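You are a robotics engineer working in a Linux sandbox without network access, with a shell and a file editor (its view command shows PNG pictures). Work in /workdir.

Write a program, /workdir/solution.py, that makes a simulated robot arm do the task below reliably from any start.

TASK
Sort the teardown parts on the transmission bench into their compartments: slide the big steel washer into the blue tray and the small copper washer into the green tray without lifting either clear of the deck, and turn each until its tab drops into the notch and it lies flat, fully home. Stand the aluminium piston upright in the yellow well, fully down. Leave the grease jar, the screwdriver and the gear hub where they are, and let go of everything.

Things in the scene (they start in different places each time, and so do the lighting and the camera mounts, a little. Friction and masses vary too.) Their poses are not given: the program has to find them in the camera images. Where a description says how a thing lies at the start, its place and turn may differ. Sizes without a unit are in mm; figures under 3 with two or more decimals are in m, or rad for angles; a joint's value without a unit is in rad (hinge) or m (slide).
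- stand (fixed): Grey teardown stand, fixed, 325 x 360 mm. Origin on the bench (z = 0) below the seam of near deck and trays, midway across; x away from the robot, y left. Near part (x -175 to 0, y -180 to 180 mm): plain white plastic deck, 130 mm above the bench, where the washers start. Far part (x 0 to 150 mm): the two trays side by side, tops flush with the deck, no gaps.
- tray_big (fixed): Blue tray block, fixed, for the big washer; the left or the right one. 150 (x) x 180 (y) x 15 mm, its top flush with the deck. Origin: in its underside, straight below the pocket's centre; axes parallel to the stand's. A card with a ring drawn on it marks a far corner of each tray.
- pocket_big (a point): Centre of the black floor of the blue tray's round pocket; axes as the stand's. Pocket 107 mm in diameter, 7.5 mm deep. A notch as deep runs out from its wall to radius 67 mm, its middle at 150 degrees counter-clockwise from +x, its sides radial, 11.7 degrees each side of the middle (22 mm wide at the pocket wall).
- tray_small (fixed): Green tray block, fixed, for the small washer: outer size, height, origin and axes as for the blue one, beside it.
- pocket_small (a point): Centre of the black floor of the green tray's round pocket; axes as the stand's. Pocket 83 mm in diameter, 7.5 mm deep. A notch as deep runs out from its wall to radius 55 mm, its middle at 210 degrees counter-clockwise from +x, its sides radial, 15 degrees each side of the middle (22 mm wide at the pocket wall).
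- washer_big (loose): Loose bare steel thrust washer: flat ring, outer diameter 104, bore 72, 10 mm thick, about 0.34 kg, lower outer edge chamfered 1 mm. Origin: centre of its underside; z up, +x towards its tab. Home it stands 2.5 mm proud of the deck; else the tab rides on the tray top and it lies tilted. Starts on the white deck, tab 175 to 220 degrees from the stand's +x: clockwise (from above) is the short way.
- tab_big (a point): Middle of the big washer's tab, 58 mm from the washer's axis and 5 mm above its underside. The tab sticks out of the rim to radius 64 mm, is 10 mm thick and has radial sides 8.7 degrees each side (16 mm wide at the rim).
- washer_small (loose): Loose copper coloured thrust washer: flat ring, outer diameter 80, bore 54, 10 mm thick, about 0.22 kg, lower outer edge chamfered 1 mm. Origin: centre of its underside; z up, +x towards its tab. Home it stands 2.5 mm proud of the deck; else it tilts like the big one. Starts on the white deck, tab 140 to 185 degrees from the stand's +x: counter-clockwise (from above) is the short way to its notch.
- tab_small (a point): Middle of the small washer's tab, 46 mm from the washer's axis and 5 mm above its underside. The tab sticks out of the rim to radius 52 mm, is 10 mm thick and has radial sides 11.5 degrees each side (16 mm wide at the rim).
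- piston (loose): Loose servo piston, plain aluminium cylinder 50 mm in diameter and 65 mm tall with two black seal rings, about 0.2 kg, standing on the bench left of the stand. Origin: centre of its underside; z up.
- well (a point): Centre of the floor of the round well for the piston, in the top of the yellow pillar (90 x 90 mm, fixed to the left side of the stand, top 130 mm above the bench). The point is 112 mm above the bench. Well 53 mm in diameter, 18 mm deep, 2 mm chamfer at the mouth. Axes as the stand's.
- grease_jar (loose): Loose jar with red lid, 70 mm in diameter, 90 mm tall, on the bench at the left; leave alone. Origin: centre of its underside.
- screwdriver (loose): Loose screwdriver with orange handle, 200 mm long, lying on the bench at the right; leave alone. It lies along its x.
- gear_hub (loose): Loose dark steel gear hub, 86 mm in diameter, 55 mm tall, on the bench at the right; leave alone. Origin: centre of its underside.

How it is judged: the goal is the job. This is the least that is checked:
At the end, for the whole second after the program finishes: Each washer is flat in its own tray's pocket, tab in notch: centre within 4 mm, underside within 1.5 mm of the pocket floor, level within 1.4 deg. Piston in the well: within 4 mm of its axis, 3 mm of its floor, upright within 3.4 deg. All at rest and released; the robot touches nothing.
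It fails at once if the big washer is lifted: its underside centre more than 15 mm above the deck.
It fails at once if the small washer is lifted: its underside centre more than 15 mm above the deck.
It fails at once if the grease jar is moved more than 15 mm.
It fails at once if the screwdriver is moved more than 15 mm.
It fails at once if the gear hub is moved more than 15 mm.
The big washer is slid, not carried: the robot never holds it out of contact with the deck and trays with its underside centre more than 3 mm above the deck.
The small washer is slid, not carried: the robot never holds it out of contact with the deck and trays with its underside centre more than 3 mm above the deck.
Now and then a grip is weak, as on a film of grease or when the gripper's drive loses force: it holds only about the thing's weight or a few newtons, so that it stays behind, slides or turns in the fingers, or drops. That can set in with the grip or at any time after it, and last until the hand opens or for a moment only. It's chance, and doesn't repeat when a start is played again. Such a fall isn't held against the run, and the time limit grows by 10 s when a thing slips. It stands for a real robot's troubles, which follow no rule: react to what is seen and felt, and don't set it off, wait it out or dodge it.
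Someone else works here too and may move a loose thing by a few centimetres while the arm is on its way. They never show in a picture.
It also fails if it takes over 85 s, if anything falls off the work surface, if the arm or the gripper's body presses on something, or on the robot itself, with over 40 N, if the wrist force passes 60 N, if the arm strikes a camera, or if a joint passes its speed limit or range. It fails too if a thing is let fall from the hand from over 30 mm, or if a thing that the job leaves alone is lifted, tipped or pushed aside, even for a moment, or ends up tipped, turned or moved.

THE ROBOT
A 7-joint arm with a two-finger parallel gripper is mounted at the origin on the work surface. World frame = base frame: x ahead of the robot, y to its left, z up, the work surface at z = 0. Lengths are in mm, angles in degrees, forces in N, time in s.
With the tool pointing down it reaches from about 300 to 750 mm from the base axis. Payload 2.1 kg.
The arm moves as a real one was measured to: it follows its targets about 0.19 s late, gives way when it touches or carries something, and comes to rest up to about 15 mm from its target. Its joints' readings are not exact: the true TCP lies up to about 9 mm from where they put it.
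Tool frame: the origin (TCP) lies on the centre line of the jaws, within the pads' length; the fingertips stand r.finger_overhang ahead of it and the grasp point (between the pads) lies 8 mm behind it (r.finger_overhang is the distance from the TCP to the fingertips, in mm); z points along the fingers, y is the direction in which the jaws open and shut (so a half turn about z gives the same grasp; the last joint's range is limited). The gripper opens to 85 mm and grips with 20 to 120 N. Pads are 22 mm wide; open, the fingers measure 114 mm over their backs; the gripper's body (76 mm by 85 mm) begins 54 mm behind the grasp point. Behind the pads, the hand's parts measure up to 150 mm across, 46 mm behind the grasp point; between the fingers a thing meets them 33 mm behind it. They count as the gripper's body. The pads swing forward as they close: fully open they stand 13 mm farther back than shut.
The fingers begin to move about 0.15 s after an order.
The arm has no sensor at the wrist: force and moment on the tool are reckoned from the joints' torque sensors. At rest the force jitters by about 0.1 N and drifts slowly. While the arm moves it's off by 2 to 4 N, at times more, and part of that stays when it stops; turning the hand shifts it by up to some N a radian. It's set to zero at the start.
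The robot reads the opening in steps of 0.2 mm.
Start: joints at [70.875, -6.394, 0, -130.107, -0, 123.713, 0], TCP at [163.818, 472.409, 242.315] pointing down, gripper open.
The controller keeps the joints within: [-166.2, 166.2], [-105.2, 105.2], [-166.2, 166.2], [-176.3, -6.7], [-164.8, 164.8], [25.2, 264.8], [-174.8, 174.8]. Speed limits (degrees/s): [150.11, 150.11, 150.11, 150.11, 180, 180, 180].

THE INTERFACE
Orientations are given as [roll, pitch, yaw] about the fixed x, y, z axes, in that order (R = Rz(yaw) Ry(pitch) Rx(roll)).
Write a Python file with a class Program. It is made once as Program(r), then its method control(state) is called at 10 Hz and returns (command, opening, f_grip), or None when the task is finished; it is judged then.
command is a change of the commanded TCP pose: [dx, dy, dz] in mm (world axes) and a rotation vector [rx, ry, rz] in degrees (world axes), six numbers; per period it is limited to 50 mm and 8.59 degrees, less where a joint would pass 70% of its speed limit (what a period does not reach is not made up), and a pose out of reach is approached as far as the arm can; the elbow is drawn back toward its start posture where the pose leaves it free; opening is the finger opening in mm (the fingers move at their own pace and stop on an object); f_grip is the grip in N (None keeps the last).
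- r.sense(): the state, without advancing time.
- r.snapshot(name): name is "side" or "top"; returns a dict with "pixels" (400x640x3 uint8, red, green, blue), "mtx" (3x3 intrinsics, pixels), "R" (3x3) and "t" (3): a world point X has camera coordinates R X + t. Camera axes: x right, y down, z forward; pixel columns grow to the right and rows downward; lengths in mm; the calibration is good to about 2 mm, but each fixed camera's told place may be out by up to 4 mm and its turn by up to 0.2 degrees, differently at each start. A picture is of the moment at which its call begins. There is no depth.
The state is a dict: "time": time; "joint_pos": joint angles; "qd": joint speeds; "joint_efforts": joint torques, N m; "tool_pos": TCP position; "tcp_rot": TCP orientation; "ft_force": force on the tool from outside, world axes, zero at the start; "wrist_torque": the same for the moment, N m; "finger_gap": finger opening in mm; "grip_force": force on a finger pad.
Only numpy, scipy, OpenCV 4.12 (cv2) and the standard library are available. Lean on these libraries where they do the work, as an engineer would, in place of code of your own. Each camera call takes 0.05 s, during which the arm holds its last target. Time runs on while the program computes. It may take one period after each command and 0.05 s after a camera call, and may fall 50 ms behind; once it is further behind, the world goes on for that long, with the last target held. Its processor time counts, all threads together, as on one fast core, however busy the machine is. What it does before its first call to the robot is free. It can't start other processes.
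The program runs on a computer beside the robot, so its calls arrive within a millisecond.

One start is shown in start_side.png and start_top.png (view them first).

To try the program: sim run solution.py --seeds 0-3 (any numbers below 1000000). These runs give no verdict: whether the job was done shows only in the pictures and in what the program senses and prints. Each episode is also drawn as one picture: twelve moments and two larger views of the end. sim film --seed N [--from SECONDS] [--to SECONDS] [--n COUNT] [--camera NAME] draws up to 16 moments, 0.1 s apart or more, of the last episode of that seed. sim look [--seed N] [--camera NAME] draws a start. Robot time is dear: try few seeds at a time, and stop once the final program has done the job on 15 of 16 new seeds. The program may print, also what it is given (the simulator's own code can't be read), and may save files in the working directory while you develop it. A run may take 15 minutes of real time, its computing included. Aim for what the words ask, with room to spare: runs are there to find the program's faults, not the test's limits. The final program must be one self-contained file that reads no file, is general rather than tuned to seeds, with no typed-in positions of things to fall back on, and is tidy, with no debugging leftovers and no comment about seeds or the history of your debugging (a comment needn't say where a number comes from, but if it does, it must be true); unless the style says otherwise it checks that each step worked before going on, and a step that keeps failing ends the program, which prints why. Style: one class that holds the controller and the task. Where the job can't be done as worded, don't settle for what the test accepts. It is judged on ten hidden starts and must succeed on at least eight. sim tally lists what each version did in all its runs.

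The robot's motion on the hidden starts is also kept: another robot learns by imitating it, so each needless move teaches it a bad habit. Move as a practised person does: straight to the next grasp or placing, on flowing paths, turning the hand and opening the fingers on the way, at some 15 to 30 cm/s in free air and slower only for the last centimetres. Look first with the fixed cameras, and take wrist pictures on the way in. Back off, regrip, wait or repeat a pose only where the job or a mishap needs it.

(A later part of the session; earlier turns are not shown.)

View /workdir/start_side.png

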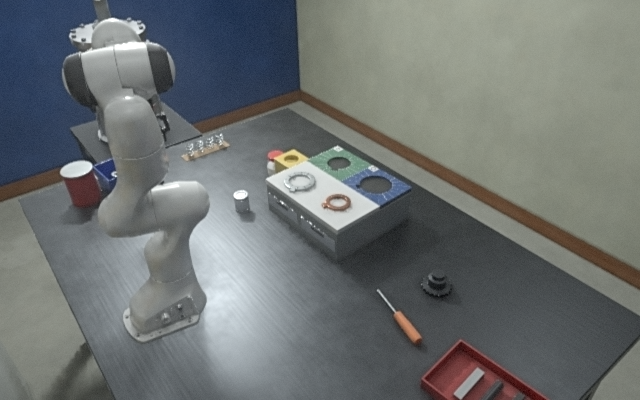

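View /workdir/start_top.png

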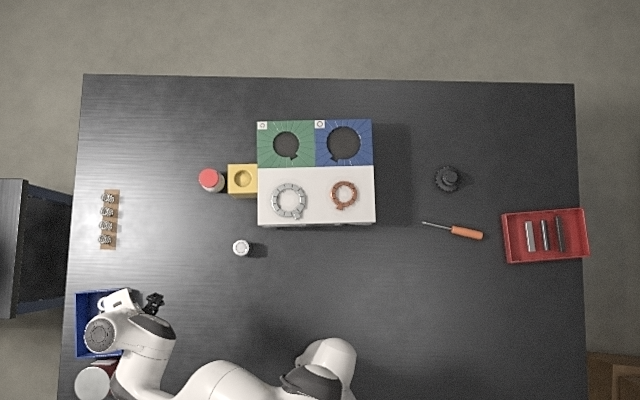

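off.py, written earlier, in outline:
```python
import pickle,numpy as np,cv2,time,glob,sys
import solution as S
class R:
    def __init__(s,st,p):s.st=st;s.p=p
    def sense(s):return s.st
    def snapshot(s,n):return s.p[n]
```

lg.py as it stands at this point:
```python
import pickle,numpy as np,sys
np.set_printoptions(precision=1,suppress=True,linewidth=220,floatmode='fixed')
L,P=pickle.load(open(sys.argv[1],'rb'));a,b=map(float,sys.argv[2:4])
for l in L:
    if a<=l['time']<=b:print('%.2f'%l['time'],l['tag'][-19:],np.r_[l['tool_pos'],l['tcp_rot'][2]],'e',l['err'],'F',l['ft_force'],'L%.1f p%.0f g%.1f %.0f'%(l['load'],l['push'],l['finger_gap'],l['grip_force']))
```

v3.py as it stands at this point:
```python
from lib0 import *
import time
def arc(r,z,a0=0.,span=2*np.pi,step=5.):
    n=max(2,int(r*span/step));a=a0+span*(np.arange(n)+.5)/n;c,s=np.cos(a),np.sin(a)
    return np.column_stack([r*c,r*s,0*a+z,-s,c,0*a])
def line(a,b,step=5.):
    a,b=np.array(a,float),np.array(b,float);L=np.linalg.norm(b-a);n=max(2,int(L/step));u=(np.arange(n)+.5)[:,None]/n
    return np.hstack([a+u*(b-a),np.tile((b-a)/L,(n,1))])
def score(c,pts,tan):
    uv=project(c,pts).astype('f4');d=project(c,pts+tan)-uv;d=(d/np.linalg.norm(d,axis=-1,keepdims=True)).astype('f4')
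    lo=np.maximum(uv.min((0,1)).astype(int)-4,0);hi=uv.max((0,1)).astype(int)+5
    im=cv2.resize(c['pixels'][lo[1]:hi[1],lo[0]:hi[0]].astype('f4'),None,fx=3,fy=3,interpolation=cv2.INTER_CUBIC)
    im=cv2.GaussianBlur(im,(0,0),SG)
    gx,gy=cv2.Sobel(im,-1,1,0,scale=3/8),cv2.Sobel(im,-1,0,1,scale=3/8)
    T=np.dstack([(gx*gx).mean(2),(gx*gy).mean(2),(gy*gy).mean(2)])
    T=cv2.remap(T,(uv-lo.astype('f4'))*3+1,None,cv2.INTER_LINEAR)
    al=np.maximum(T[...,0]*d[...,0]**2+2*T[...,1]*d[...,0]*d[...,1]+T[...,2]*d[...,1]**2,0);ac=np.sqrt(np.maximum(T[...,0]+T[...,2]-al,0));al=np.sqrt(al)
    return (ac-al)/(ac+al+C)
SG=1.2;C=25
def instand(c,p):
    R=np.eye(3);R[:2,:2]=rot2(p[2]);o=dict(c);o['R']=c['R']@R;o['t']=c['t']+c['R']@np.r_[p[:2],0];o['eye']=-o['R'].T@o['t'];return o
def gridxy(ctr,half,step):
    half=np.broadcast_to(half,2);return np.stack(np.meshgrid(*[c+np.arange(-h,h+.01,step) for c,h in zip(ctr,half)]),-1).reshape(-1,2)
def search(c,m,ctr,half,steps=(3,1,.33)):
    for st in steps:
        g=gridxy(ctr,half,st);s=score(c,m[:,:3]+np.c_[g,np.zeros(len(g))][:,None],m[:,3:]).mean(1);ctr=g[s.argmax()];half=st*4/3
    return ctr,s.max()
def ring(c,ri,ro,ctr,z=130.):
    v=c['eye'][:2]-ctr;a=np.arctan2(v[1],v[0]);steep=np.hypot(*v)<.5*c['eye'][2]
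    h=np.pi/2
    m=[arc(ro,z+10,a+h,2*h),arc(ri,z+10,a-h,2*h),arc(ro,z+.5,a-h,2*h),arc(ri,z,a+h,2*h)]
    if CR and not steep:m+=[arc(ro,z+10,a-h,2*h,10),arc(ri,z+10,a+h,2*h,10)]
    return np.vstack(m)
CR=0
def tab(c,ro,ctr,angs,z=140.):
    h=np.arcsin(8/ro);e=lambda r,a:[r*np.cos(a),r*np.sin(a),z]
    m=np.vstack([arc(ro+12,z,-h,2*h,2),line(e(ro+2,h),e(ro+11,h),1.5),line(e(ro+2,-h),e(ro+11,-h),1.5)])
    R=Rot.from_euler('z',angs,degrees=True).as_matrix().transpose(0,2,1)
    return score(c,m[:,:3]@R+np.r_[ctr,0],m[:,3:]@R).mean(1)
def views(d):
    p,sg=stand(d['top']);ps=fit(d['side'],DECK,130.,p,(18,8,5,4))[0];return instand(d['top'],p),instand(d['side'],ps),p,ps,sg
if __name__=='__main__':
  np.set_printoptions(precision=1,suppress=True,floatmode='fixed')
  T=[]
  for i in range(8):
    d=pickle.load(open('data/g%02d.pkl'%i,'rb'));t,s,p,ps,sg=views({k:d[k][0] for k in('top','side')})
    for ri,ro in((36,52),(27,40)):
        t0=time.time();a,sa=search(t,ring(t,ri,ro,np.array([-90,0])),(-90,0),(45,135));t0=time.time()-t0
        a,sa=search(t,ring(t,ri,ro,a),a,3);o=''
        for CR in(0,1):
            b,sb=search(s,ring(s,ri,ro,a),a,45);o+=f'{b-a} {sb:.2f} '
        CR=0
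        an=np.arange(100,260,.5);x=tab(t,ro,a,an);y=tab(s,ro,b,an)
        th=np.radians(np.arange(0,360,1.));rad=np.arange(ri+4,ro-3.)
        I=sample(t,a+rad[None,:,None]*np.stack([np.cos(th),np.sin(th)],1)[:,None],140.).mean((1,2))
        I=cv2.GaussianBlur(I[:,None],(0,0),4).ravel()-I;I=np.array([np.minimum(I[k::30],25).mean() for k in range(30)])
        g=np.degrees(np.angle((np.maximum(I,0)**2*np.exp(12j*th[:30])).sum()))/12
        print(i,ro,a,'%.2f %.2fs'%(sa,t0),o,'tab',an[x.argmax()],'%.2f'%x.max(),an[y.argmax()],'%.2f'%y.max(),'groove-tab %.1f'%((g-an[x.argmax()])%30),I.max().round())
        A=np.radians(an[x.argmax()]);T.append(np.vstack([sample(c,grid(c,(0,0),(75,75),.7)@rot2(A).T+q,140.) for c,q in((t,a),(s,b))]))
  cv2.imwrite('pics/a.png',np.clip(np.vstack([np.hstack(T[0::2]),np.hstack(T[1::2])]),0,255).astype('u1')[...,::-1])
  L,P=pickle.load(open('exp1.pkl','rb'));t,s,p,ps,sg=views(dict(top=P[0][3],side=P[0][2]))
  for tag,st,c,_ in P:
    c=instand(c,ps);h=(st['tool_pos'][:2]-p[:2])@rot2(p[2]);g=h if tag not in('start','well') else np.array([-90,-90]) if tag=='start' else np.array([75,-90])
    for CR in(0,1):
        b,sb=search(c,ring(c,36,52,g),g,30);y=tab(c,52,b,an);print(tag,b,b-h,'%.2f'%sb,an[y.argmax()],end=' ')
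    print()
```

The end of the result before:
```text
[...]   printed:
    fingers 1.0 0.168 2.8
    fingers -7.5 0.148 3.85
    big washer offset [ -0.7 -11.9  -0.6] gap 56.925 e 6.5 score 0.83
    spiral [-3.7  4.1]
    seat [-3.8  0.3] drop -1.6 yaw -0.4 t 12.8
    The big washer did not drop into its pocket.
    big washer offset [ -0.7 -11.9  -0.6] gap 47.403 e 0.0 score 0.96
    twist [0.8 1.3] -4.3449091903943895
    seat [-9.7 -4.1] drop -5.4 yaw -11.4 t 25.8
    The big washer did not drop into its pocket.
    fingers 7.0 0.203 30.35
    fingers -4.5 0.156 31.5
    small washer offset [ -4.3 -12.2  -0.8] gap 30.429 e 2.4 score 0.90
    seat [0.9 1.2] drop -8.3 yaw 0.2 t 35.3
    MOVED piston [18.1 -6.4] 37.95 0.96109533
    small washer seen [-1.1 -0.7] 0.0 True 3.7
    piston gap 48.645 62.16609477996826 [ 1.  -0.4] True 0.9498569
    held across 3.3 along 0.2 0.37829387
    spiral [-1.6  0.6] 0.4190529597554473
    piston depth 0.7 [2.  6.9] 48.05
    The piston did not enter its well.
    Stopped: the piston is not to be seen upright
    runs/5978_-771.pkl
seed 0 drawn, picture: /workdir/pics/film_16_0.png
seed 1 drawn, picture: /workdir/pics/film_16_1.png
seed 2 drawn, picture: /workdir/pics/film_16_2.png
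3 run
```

```bash
cd /workdir; cp solution.py sol_v3.py; cat > c2.py <<'E'
from off import *
rows=[]
for fn,ts in(('5909_-1437',(2.95,4.1,12.75,13.8,36.5,39.5)),('5548_602',(2.95,4.1,9.4,10.55,21.5,27)),('5978_-771',(2.8,3.85,30.35,31.5,42.4,49))):
    L,P=pickle.load(open('runs/%s.pkl'%fn,'rb'));p=load(L[0],P[0][2],P[1][2]);T=[]
    for t in ts:
        n,st,c=min([q for q in P if q[0]=='side'],key=lambda q:abs(q[1]['time']-t));p.state=st;v=p.view('side',c)
        xy=(st['tool_pos'][:2]-p.stand[:2])@S.turn(p.stand[2]);a=S.heading(p.facing_yaw(xy)-p.stand[2])
        g=S.grid((0,0),(70,60),.4);X=np.dstack([xy+g[...,1:]*a,st['tool_pos'][2]-11-g[...,:1]])
        im=cv2.remap(v.pixels,p.project(v,X),None,cv2.INTER_CUBIC);im=255*np.clip(im/np.percentile(im,98),0,1)**.8
        im=im.astype('u1');cv2.line(im,(150,0),(150,20),(255,0,0));cv2.line(im,(0,175),(15,175),(255,0,0));cv2.putText(im,'%.1f'%st['time'],(5,20),0,.7,(255,255,0),2);T.append(im)
    rows.append(np.hstack(T))
cv2.imwrite('pics/a.png',np.vstack(rows)[...,::-1])
E
python3 c2.py; python3 lg.py runs/5978_-771.pkl 2.7 4.9;python3 lg.py runs/5978_-771.pkl 7 12.8 | awk 'NR%2'; python3 lg.py runs/5978_-771.pkl 42 48 | awk 'NR%2'
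```

View /workdir/pics/a.png

```text
2.70 _wash/approach/wait [499.3  38.7 176.4 -31.5] e [ 3.7  2.3 -0.0 -0.2 -0.0 -0.3] F [-0.9 -1.9  1.3] L1.3 p0 g3.9 0
2.80 take_wash/lower_unt [507.8  27.9 170.2 -33.8] e [ 3.4  2.7 -1.0 -0.1 -0.1 -0.4] F [-1.5 -1.2  0.1] L0.0 p0 g3.9 0
2.95 take_wash/lower_unt [514.3  20.2 162.9 -35.7] e [ 2.8  2.8  2.1  0.3 -0.5 -0.3] F [-1.6 -1.0 -1.1] L-0.8 p0 g3.9 0
3.05 take_wash/lower_unt [516.1  20.5 161.0 -36.1] e [ 1.9  1.4  3.9  0.5 -0.6 -0.2] F [-1.8 -1.9 -0.1] L0.1 p0 g3.9 0
3.15 take_wash/lower_unt [517.3  23.3 160.5 -36.1] e [ 0.4 -1.2  3.5  0.4 -0.3 -0.2] F [-0.9 -1.2  0.3] L0.4 p0 g3.9 0
3.25 take_wash/lower_unt [518.0  25.3 159.9 -36.1] e [-0.6 -2.9  1.6  0.2 -0.1 -0.2] F [-1.2 -1.4  0.7] L0.5 p0 g3.9 0
3.35 take_wash/lower_unt [517.6  24.9 158.0 -36.4] e [-0.4 -2.5 -0.0  0.1  0.0  0.0] F [-0.5 -1.3  1.0] L0.6 p0 g3.9 0
3.45 take_wash/lower_unt [517.0  23.1 155.0 -36.6] e [ 0.2 -0.8 -0.6  0.1  0.1  0.3] F [-1.2 -0.6  0.3] L-0.1 p0 g3.9 0
3.55 take_wash/lower_unt [516.6  21.8 151.4 -36.8] e [ 0.7  0.6 -0.4  0.1  0.0  0.5] F [-1.4 -1.4  1.0] L0.4 p0 g3.9 0
3.65 take_wash/lower_unt [516.5  21.7 147.4 -36.8] e [ 0.8  0.7  0.1  0.1 -0.0  0.5] F [-1.5 -1.1  0.9] L0.2 p0 g3.9 0
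3.75 take_wash/lower_unt [516.7  22.5 143.5 -36.8] e [ 0.6 -0.1  0.5  0.2 -0.0  0.5] F [-2.5 -0.8  1.1] L0.3 p0 g3.9 0
3.85 seat_wash/take_wash [517.2  23.5 140.4 -36.8] e [ 0.1 -1.1  0.0  0.2 -0.0  0.4] F [-10.4  -3.6  14.6] L13.8 p0 g3.9 7
4.00 wash/fingers_s/wait [518.1  23.6 140.3 -36.8] e [-0.8 -1.2  0.0  0.0  0.2  0.4] F [-4.6 -0.3  9.3] L8.5 p0 g3.9 4
4.10 wash/fingers_s/wait [518.1  23.6 140.4 -36.8] e [-0.9 -1.3 -0.1 -0.0  0.2  0.4] F [-3.2 -1.0  4.9] L4.1 p0 g3.9 2
4.20 wash/fingers_s/wait [518.4  24.0 140.6 -36.7] e [-1.1 -1.6 -0.9 -0.0  0.2  0.4] F [-1.8 -0.2  2.9] L2.1 p0 g9.9 1
4.30 take_wash/fingers_s [518.3  24.5 140.4 -36.7] e [-1.0 -2.2 -1.1 -0.1  0.2  0.4] F [-1.6 -1.3  1.0] L0.2 p0 g24.8 0
4.40 take_wash/fingers_s [518.0  23.6 140.1 -36.8] e [-0.7 -1.2 -0.8 -0.1  0.1  0.5] F [-0.6 -1.5  1.3] L0.5 p0 g39.7 1
4.50 take_wash/fingers_s [518.3  23.3 140.6 -36.8] e [-1.0 -1.0 -1.2 -0.1  0.2  0.4] F [-1.4  2.2 -0.9] L-1.7 p0 g54.6 3
4.60 take_wash/fingers_s [517.7  24.0 139.6 -36.7] e [-0.4 -1.7 -0.3 -0.1  0.1  0.3] F [ 0.3 -0.8  3.3] L2.5 p0 g56.9 32
4.70 wash/slide_was/wait [517.7  24.0 139.6 -36.6] e [-0.4 -1.7  0.0 -0.1  0.1  0.3] F [-0.6 -0.6  3.8] L3.0 p3 g56.9 32
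4.85 wash/slide_was/wait [517.8  24.0 139.5 -36.6] e [-0.5 -1.6  0.0 -0.1  0.1  0.3] F [-1.3 -0.1  4.9] L4.1 p3 g56.9 32
7.05 wash/slide_was/wait [ 653.7 -168.6  140.5 -100.7] e [ 1.6 -2.1  0.0 -0.1 -0.3 -0.6] F [-4.8  4.3  5.4] L4.6 p11 g57.1 34
7.25 wash/slide_was/wait [ 658.8 -177.8  140.0 -103.6] e [ 2.8 -1.7  0.0 -0.2 -0.7 -0.7] F [-9.7  6.1  6.6] L5.8 p10 g57.1 35
7.45 wash/slide_was/wait [ 659.0 -177.2  139.8 -104.6] e [ 3.9 -4.2  0.0 -0.4 -0.8 -0.3] F [-12.4   6.4  10.8] L10.0 p9 g57.1 35
7.65 wash/slide_was/wait [ 659.1 -177.2  139.9 -104.7] e [ 3.8 -4.2  0.0 -0.5 -0.7 -0.2] F [-13.8   7.1  10.4] L9.6 p7 g57.1 35
7.85 wash/slide_was/wait [ 659.2 -177.3  139.9 -104.6] e [ 3.8 -4.1  0.0 -0.3 -0.8 -0.3] F [-13.5   7.4   9.2] L8.4 p6 g57.1 35
8.05 _was/feel_arou/wait [ 659.2 -177.3  140.0 -104.7] e [ 3.7 -4.1  0.0 -0.4 -0.8 -0.2] F [-12.9   7.6   8.6] L7.8 p4 g57.1 35
8.25 _was/feel_arou/wait [ 659.4 -177.6  140.0 -104.7] e [ 3.6 -3.9  0.0 -0.6 -0.8 -0.2] F [-15.3   8.4   8.8] L8.0 p3 g57.1 35
8.45 _was/feel_arou/wait [ 659.7 -177.5  140.2 -104.8] e [ 5.0 -4.0  0.0 -0.1 -0.9 -0.1] F [-15.8   7.4   8.1] L7.3 p2 g57.1 35
8.65 _was/feel_arou/wait [ 659.7 -177.2  140.2 -104.9] e [ 6.0 -3.5  0.0 -0.2 -0.9  0.0] F [-14.3   5.4   6.9] L6.1 p1 g57.1 35
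8.85 _was/feel_arou/wait [ 659.4 -177.2  140.1 -105.0] e [ 4.0 -1.2  0.0 -0.3 -0.7  0.1] F [-11.1   5.6   5.3] L4.5 p2 g57.1 35
9.05 _was/feel_arou/wait [ 659.6 -179.6  139.8 -105.0] e [ 1.2  0.2  0.0 -0.1 -0.0  0.1] F [-9.0  6.3  4.4] L3.6 p2 g57.1 35
9.25 _was/feel_arou/wait [ 659.6 -180.4  139.7 -105.0] e [-0.1 -1.9  0.0 -0.2  0.1  0.1] F [-10.2   6.8   3.8] L3.0 p2 g57.1 35
9.45 _was/feel_arou/wait [ 659.7 -180.6  139.9 -104.8] e [ 2.5 -4.7  0.0 -0.2 -0.1 -0.1] F [-11.4   6.4   4.1] L3.3 p3 g57.1 35
9.65 _was/feel_arou/wait [ 660.0 -180.0  140.3 -105.0] e [ 5.5 -3.9  0.0  0.2 -0.6  0.2] F [-13.7   4.8   6.1] L5.3 p4 g57.1 35
9.85 _was/feel_arou/wait [ 660.0 -179.6  140.1 -105.3] e [ 7.0 -0.9  0.0  0.2 -0.7  0.4] F [-13.7   3.6   7.5] L6.7 p3 g57.1 35
10.05 _was/feel_arou/wait [ 659.8 -179.5  139.7 -105.3] e [ 4.0  2.5  0.0  0.1 -0.2  0.4] F [-10.6   3.2   5.6] L4.8 p3 g57.1 35
10.25 _was/feel_arou/wait [ 659.4 -179.7  139.3 -105.4] e [ 0.4  1.1  0.0 -0.0  0.4  0.6] F [-7.4  4.7  3.7] L2.9 p3 g57.1 35
10.45 _was/feel_arou/wait [ 659.6 -180.2  139.4 -105.3] e [-1.4 -2.4  0.0 -0.0  0.4  0.5] F [-8.4  5.7  2.9] L2.1 p4 g57.1 35
10.65 _was/feel_arou/wait [ 659.7 -180.6  139.7 -105.1] e [ 2.2 -6.0  0.0 -0.1 -0.1  0.2] F [-10.8   6.5   4.3] L3.5 p5 g57.1 35
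10.85 _was/feel_arou/wait [ 660.1 -180.6  140.3 -104.8] e [ 6.4 -4.2  0.0  0.0 -0.8 -0.1] F [-14.3   4.2   5.9] L5.1 p6 g57.1 35
11.05 _was/feel_arou/wait [ 660.1 -180.2  140.1 -104.9] e [ 8.4  0.0  0.0  0.2 -0.9  0.0] F [-13.6   2.1   7.4] L6.6 p5 g57.1 35
11.25 _was/feel_arou/wait [ 659.7 -179.8  139.5 -105.1] e [ 4.4  4.2  0.0  0.4 -0.1  0.3] F [-10.7   2.1   6.5] L5.7 p4 g57.1 35
11.45 _was/feel_arou/wait [ 659.3 -180.1  139.0 -105.2] e [-0.4  2.4  0.0  0.3  0.6  0.3] F [-6.9  4.4  5.0] L4.2 p4 g57.1 35
11.65 _was/feel_arou/wait [ 659.2 -181.7  138.9 -105.1] e [-2.4 -1.2  0.0  0.1  0.6  0.2] F [-8.1  6.1  3.9] L3.1 p5 g57.1 34
11.85 _was/feel_arou/wait [ 659.4 -182.1  139.4 -104.9] e [ 2.2 -5.9  0.0 -0.2 -0.2  0.0] F [-10.4   5.9   5.6] L4.8 p6 g57.1 35
12.05 _was/feel_arou/wait [ 659.8 -182.2  140.1 -104.6] e [ 7.6 -3.5  0.0 -0.1 -0.9 -0.2] F [-13.8   4.3   6.9] L6.1 p6 g57.1 35
12.25 _was/feel_arou/wait [ 659.8 -181.6  140.0 -104.9] e [10.0  1.8  0.0  0.1 -1.0  0.0] F [-13.5   2.2   7.5] L6.7 p5 g57.1 35
12.45 _was/feel_arou/wait [ 659.6 -180.9  139.4 -105.3] e [ 5.1  7.0  0.0  0.3 -0.3  0.4] F [-11.3  -0.2   6.3] L5.5 p4 g57.1 35
12.65 wash/slide_was/wait [ 659.6 -180.8  139.3 -105.2] e [ 0.0  0.0  0.0  0.4 -0.2  0.0] F [-11.8  -1.5   6.6] L5.8 p4 g57.1 35
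42.00 _pis/insert_pi/wait [582.1 142.5 189.7 -36.1] e [ 1.3  3.2  2.2 -0.0  0.1  0.3] F [-2.0 -1.0 -1.4] L-1.6 p0 g48.6 62
42.20 _pis/insert_pi/wait [589.7 139.8 182.1 -35.9] e [ 1.8 -0.2  3.7  0.2 -0.2  0.1] F [-1.8 -0.8 -2.2] L-2.4 p0 g48.6 62
42.45 insert_pi/lower_unt [590.6 140.3 180.7 -35.9] e [ 1.2 -0.9  3.2  0.2 -0.2  0.1] F [-0.9 -1.1 -0.4] L0.2 p0 g48.6 62
42.65 insert_pi/lower_unt [590.1 141.8 180.6 -35.7] e [-0.3 -1.0  3.0  0.1 -0.3 -0.1] F [-0.9 -1.6 -0.4] L0.1 p0 g48.6 62
42.85 insert_pi/lower_unt [588.5 142.4 177.7 -35.6] e [ 0.6 -1.0  1.0  0.1 -0.3 -0.1] F [-1.9 -1.5 -1.1] L-0.2 p0 g48.6 62
43.05 _pis/insert_pi/wait [587.3 142.0 173.3 -35.6] e [ 1.9 -0.7  0.0  0.1 -0.2 -0.1] F [-3.3 -1.3  4.3] L5.3 p2 g48.6 63
43.25 _pis/insert_pi/wait [587.5 142.0 173.5 -35.7] e [ 1.6 -0.6  0.0  0.1 -0.2 -0.1] F [-2.7 -1.2 -0.8] L0.3 p2 g48.6 62
43.45 t_pi/feel_arou/wait [587.5 141.9 173.5 -35.7] e [ 1.6 -0.6  0.0  0.0 -0.2 -0.1] F [-2.4 -0.9 -0.3] L0.8 p4 g48.6 62
43.65 t_pi/feel_arou/wait [587.8 141.9 173.5 -35.7] e [ 1.4 -0.5  0.0 -0.0 -0.2 -0.1] F [-2.8 -1.1 -0.2] L0.9 p5 g48.6 62
43.85 t_pi/feel_arou/wait [591.5 142.0 173.4 -35.8] e [-0.6 -0.7  0.0 -0.1 -0.0 -0.0] F [-2.9 -0.8  1.0] L2.1 p6 g48.6 62
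44.05 t_pi/feel_arou/wait [592.5 143.2 173.3 -35.7] e [-0.7 -1.1  0.0 -0.1  0.0 -0.1] F [-1.4 -3.1  1.6] L2.6 p6 g48.6 63
44.25 t_pi/feel_arou/wait [591.7 145.2 173.4 -35.5] e [-2.0 -0.8  0.0 -0.2  0.2 -0.3] F [-0.4 -2.3  1.3] L2.4 p7 g48.6 63
44.45 t_pi/feel_arou/wait [590.4 144.5 173.5 -35.5] e [-3.5 -1.2  0.0 -0.3  0.6 -0.2] F [-0.3 -0.1  1.9] L3.0 p7 g48.6 63
44.65 t_pi/feel_arou/wait [589.4 142.3 173.6 -35.7] e [-3.7 -1.8  0.0 -0.3  0.5 -0.1] F [-1.9  2.4  2.3] L3.4 p8 g48.6 63
44.85 t_pi/feel_arou/wait [589.8 140.1 173.6 -36.0] e [-1.4 -2.5  0.0 -0.3  0.4  0.2] F [-2.6  1.8  1.6] L2.6 p8 g48.6 63
45.05 t_pi/feel_arou/wait [590.3 140.3 173.4 -35.8] e [ 1.4 -1.4  0.0 -0.1 -0.1  0.0] F [-4.1 -1.4  3.5] L4.5 p8 g48.6 63
45.25 t_pi/feel_arou/wait [590.4 141.3 173.2 -35.5] e [ 2.8  1.0  0.0  0.2 -0.3 -0.2] F [-1.8 -2.5  3.0] L4.1 p8 g48.6 63
45.45 t_pi/feel_arou/wait [590.2 143.1 173.3 -35.6] e [-0.2  2.7  0.0  0.1 -0.1 -0.1] F [-1.0 -3.1  3.5] L4.6 p8 g48.6 63
45.65 t_pi/feel_arou/wait [589.4 142.7 173.5 -35.7] e [-3.4  1.5  0.0 -0.0  0.5 -0.1] F [ 0.7 -0.7  2.5] L3.6 p8 g48.6 63
45.85 t_pi/feel_arou/wait [588.1 140.7 173.6 -35.8] e [-3.8 -0.5  0.0 -0.1  0.5  0.0] F [-1.6  2.3  2.6] L3.7 p8 g48.6 63
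46.05 t_pi/feel_arou/wait [588.9 137.4 173.6 -36.1] e [-0.7 -1.2  0.0 -0.0  0.2  0.4] F [-1.5  0.0  1.6] L2.7 p9 g48.6 63
46.25 t_pi/feel_arou/wait [590.3 138.4 173.3 -36.1] e [ 2.3 -0.4  0.0  0.1 -0.3  0.3] F [-2.6 -2.6  2.5] L3.6 p9 g48.6 63
46.45 t_pi/feel_arou/wait [591.9 142.0 173.1 -35.8] e [ 2.8  0.6  0.0  0.0 -0.3  0.0] F [-0.7 -2.9  3.2] L4.3 p8 g48.6 63
46.65 t_pi/feel_arou/wait [591.0 145.4 173.2 -35.6] e [-0.7  1.8  0.0 -0.1 -0.0 -0.2] F [-0.5 -2.3  2.3] L3.4 p9 g48.6 63
46.85 t_pi/feel_arou/wait [589.1 145.1 173.5 -35.6] e [-4.0  0.0  0.0 -0.2  0.5 -0.2] F [ 1.0 -0.2  2.9] L4.0 p9 g48.6 63
47.05 t_pi/feel_arou/wait [586.6 142.5 173.5 -35.8] e [-3.7 -2.6  0.0 -0.2  0.4 -0.0] F [-0.5  1.2  3.4] L4.5 p9 g48.6 63
47.25 t_pi/feel_arou/wait [587.4 138.0 173.5 -36.1] e [ 0.4 -3.2  0.0 -0.1  0.1  0.3] F [-2.7  1.3  2.0] L3.1 p9 g48.6 63
47.45 t_pi/feel_arou/wait [589.2 138.0 173.3 -36.1] e [ 4.4 -0.9  0.0  0.0 -0.6  0.4] F [-3.6 -1.8  3.4] L4.5 p9 g48.6 63
47.65 t_pi/feel_arou/wait [591.7 140.4 173.1 -35.7] e [ 4.3  2.5  0.0  0.2 -0.5 -0.0] F [-2.2 -3.3  2.1] L3.2 p9 g48.6 63
47.85 t_pi/feel_arou/wait [591.7 144.9 173.2 -35.5] e [-0.9  3.9  0.0  0.2 -0.1 -0.3] F [-1.4 -2.8  3.8] L4.9 p9 g48.6 63
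```

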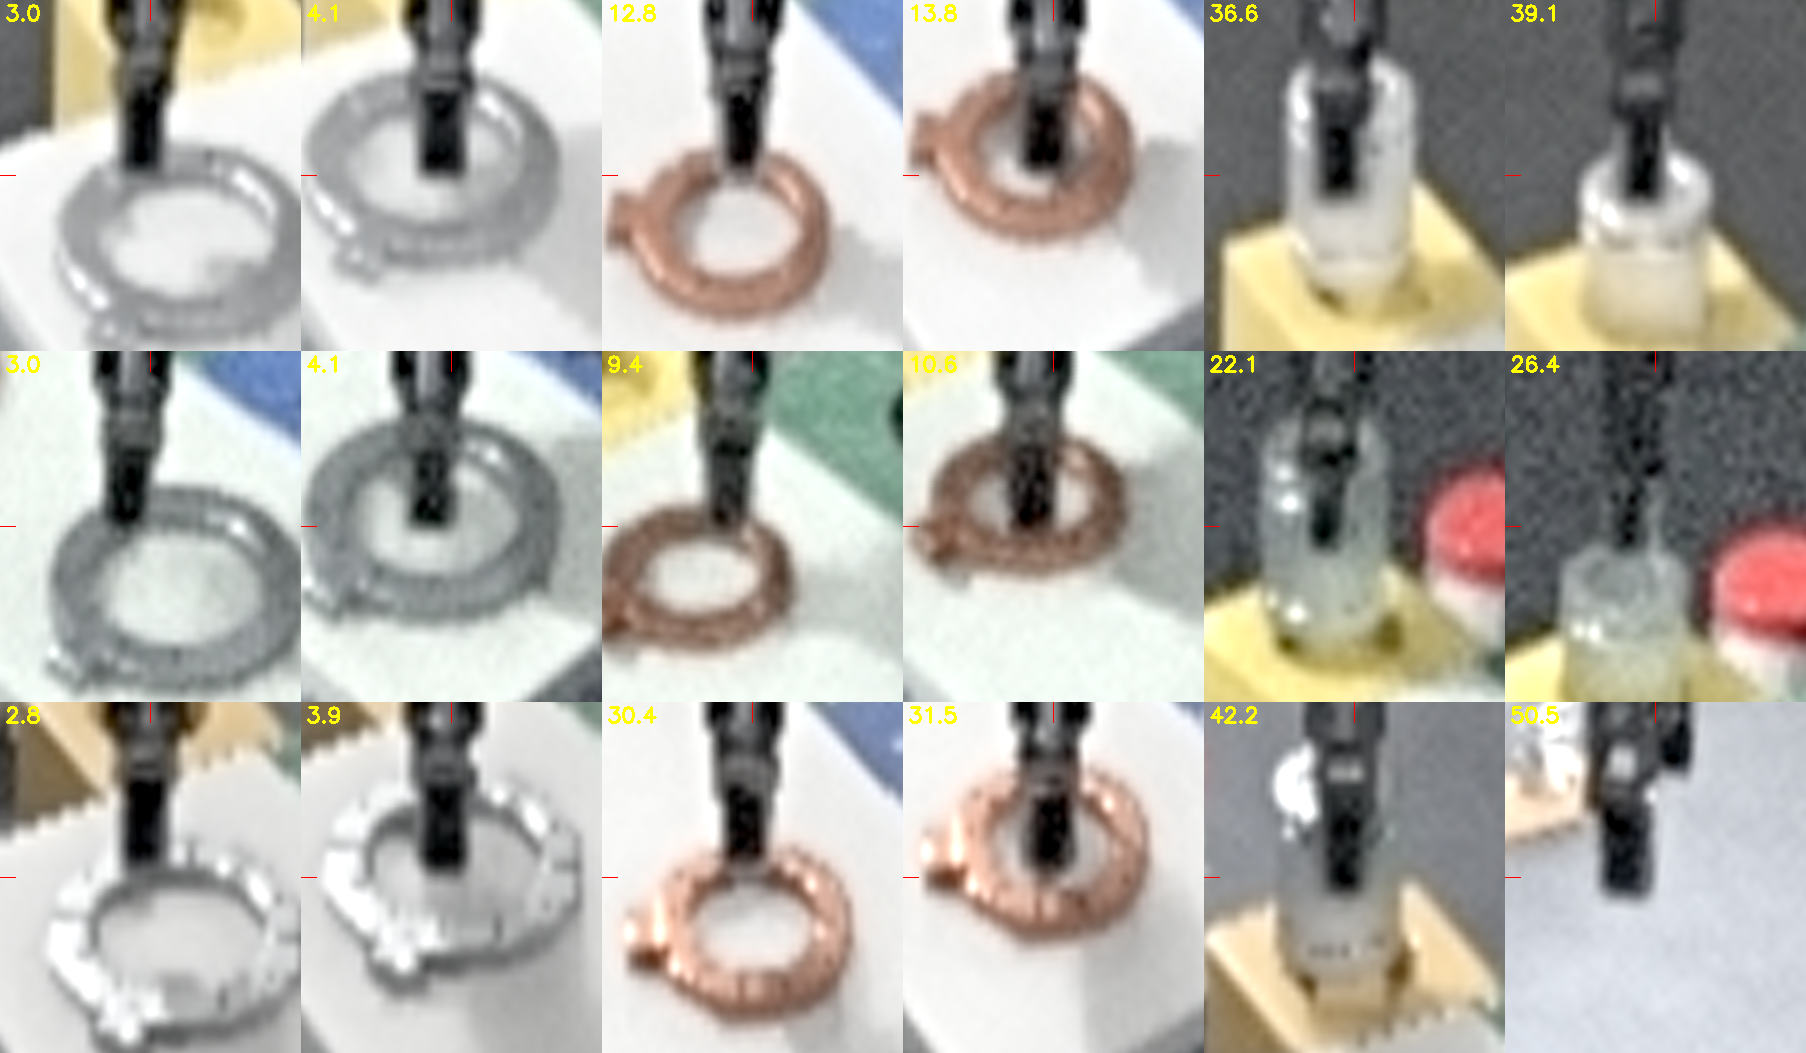

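```bash
cd /workdir; cat > c3.py <<'E'
from off import *
from scipy.ndimage import gaussian_filter1d as gf
steps=np.arange(-50,50.1,.5)
def elev(p,v,xy,zs):
    a=S.heading(p.facing_yaw(xy)-p.stand[2]);X=np.stack([S.at_height(xy+steps[:,None]*a,z) for z in zs])
    return cv2.remap(v.pixels,p.project(v,X),None,cv2.INTER_CUBIC),a
def fing(p,v,xy,tip):
    I,a=elev(p,v,xy,tip+np.arange(4,22,2.));b=np.log(np.maximum(I.max(2),0)+20).mean(0)
    s=gf(b,9,order=2)*81;return steps[s.argmax()],s.max()
def pist(p,v,xy,z):
    I,a=elev(p,v,xy,z+np.arange(-2,62,2.));I=cv2.GaussianBlur(I,(0,0),sigmaX=2,sigmaY=1.5)
    g=np.linalg.norm(np.gradient(I,axis=1),axis=2)/I.mean();g=(g/(g+.02)).mean(0);s=g[100:]+g[:-100];s=gf(s,2)
    return steps[50+s.argmax()],s.max()
for fn,ts,tp in(('5909_-1437',(2.95,4.1,12.75,13.8),(36.5,39.5)),('5548_602',(2.95,4.1,9.4,10.55),(22,27)),('5978_-771',(2.8,3.85,30.35,31.5),(42.4,))):
    L,P=pickle.load(open('runs/%s.pkl'%fn,'rb'));p=load(L[0],P[0][2],P[1][2]);print(fn,p.stand_in)
    def get(t):
        n,st,c=min([q for q in P if q[0]=='side'],key=lambda q:abs(q[1]['time']-t));p.state=st
        return st,p.view('side',c),(st['tool_pos'][:2]-p.stand[:2])@S.turn(p.stand[2])
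    for k,t in enumerate(ts):
        st,v,xy=get(t);print(t,'fingers lat off %.1f %.2f'%fing(p,v,xy,st['tool_pos'][2]-11),end=' ')
        if k%2:
            w=p.washers[k//2];st,v,xy=get(t+.85);p.follow(w,v,25);a=p.facing_yaw(xy)-p.stand[2];print('washer-hand lat/along',(w.xy-xy)@S.turn(a),st['finger_gap'],end='')
        print()
    for t in tp:
        st,v,xy=get(t);a=p.facing_yaw(xy)-p.stand[2];print('piston rel hand %.1f %.2f'%pist(p,v,xy,st['tool_pos'][2]-44 if t==tp[0] else 115),'finger %.1f %.2f'%fing(p,v,xy-30*S.heading(a+90),st['tool_pos'][2]-7),'well-hand',(p.well-xy)@S.turn(a))
    for i,l in enumerate(L[1:-1],1):
        if 'let_go' in l['tag'] and 'let_go' not in L[i-1]['tag']:
            xy=(l['tool_pos'][:2]-p.stand[:2])@S.turn(p.stand[2]);q=min([w.pocket for w in p.washers]+[p.well],key=lambda q:np.linalg.norm(q-xy));print('  release %.1f z %.1f'%(l['time'],l['tool_pos'][2]),'target-hand',(q-xy)@S.turn(p.facing_yaw(xy)-p.stand[2]))
E
python3 c3.py
```

```text
5909_-1437 {'top': array([ 593.7, -142.2,   -8.5]), 'side': array([ 586.9, -145.9,   -8.3])}
2.95 fingers lat off -3.5 0.73 
4.1 fingers lat off -4.5 0.56 washer-hand lat/along [-5.2  4.9] 56.925
12.75 fingers lat off -3.5 0.76 
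13.8 fingers lat off -3.5 0.54 washer-hand lat/along [-5.3  7.1] 37.467
piston rel hand -1.5 1.56 finger -5.5 0.49 well-hand [7.3 5.9]
piston rel hand -4.0 1.25 finger -4.5 0.61 well-hand [-3.6 -0.5]
  release 10.4 z 131.8 target-hand [-5.0  7.3]
  release 22.6 z 142.7 target-hand [ 1.3 -3.4]
  release 29.5 z 135.2 target-hand [5.4 0.3]
  release 38.4 z 155.9 target-hand [-1.4  3.0]
  release 44.9 z 135.6 target-hand [ 7.7 -1.6]
  release 57.6 z 139.6 target-hand [ 6.6 -0.9]
  release 64.2 z 136.6 target-hand [11.9 -3.3]
  release 70.8 z 140.0 target-hand [15.4 -7.0]
5548_602 {'top': array([554.4,  65.8,   7.7]), 'side': array([555.6,  51.8,   7.7])}
2.95 fingers lat off -9.5 0.51 
4.1 fingers lat off -9.0 0.40 washer-hand lat/along [-5.3  4.2] 57.33899999999999
9.4 fingers lat off -8.5 0.37 
10.55 fingers lat off -7.5 0.42 washer-hand lat/along [-7.5  4.2] 37.674
piston rel hand -12.0 1.51 finger -11.5 0.42 well-hand [-6.1  6.3]
piston rel hand -12.5 1.30 finger -10.5 0.31 well-hand [-12.0   0.4]
  release 7.4 z 133.0 target-hand [-9.2  2.8]
  release 15.3 z 134.9 target-hand [-10.9   2.2]
  release 25.3 z 158.3 target-hand [-10.8   2.4]
5978_-771 {'top': array([598.0, -80.2,  -7.0]), 'side': array([597.6, -72.6,  -6.8])}
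2.8 fingers lat off -4.0 0.65 
3.85 fingers lat off -2.5 0.53 washer-hand lat/along [0.7 9.9] 56.925
30.35 fingers lat off -3.5 0.54 
31.5 fingers lat off -1.5 0.57 washer-hand lat/along [-2.1 11.7] 30.429
piston rel hand -5.0 1.18 finger -4.0 0.39 well-hand [-1.8 12.5]
  release 12.8 z 139.0 target-hand [-2.0  5.7]
  release 25.8 z 133.9 target-hand [-4.7 18.5]
  release 35.3 z 133.1 target-hand [-3.6 12.4]
  release 48.0 z 173.3 target-hand [2.0 4.9]
```

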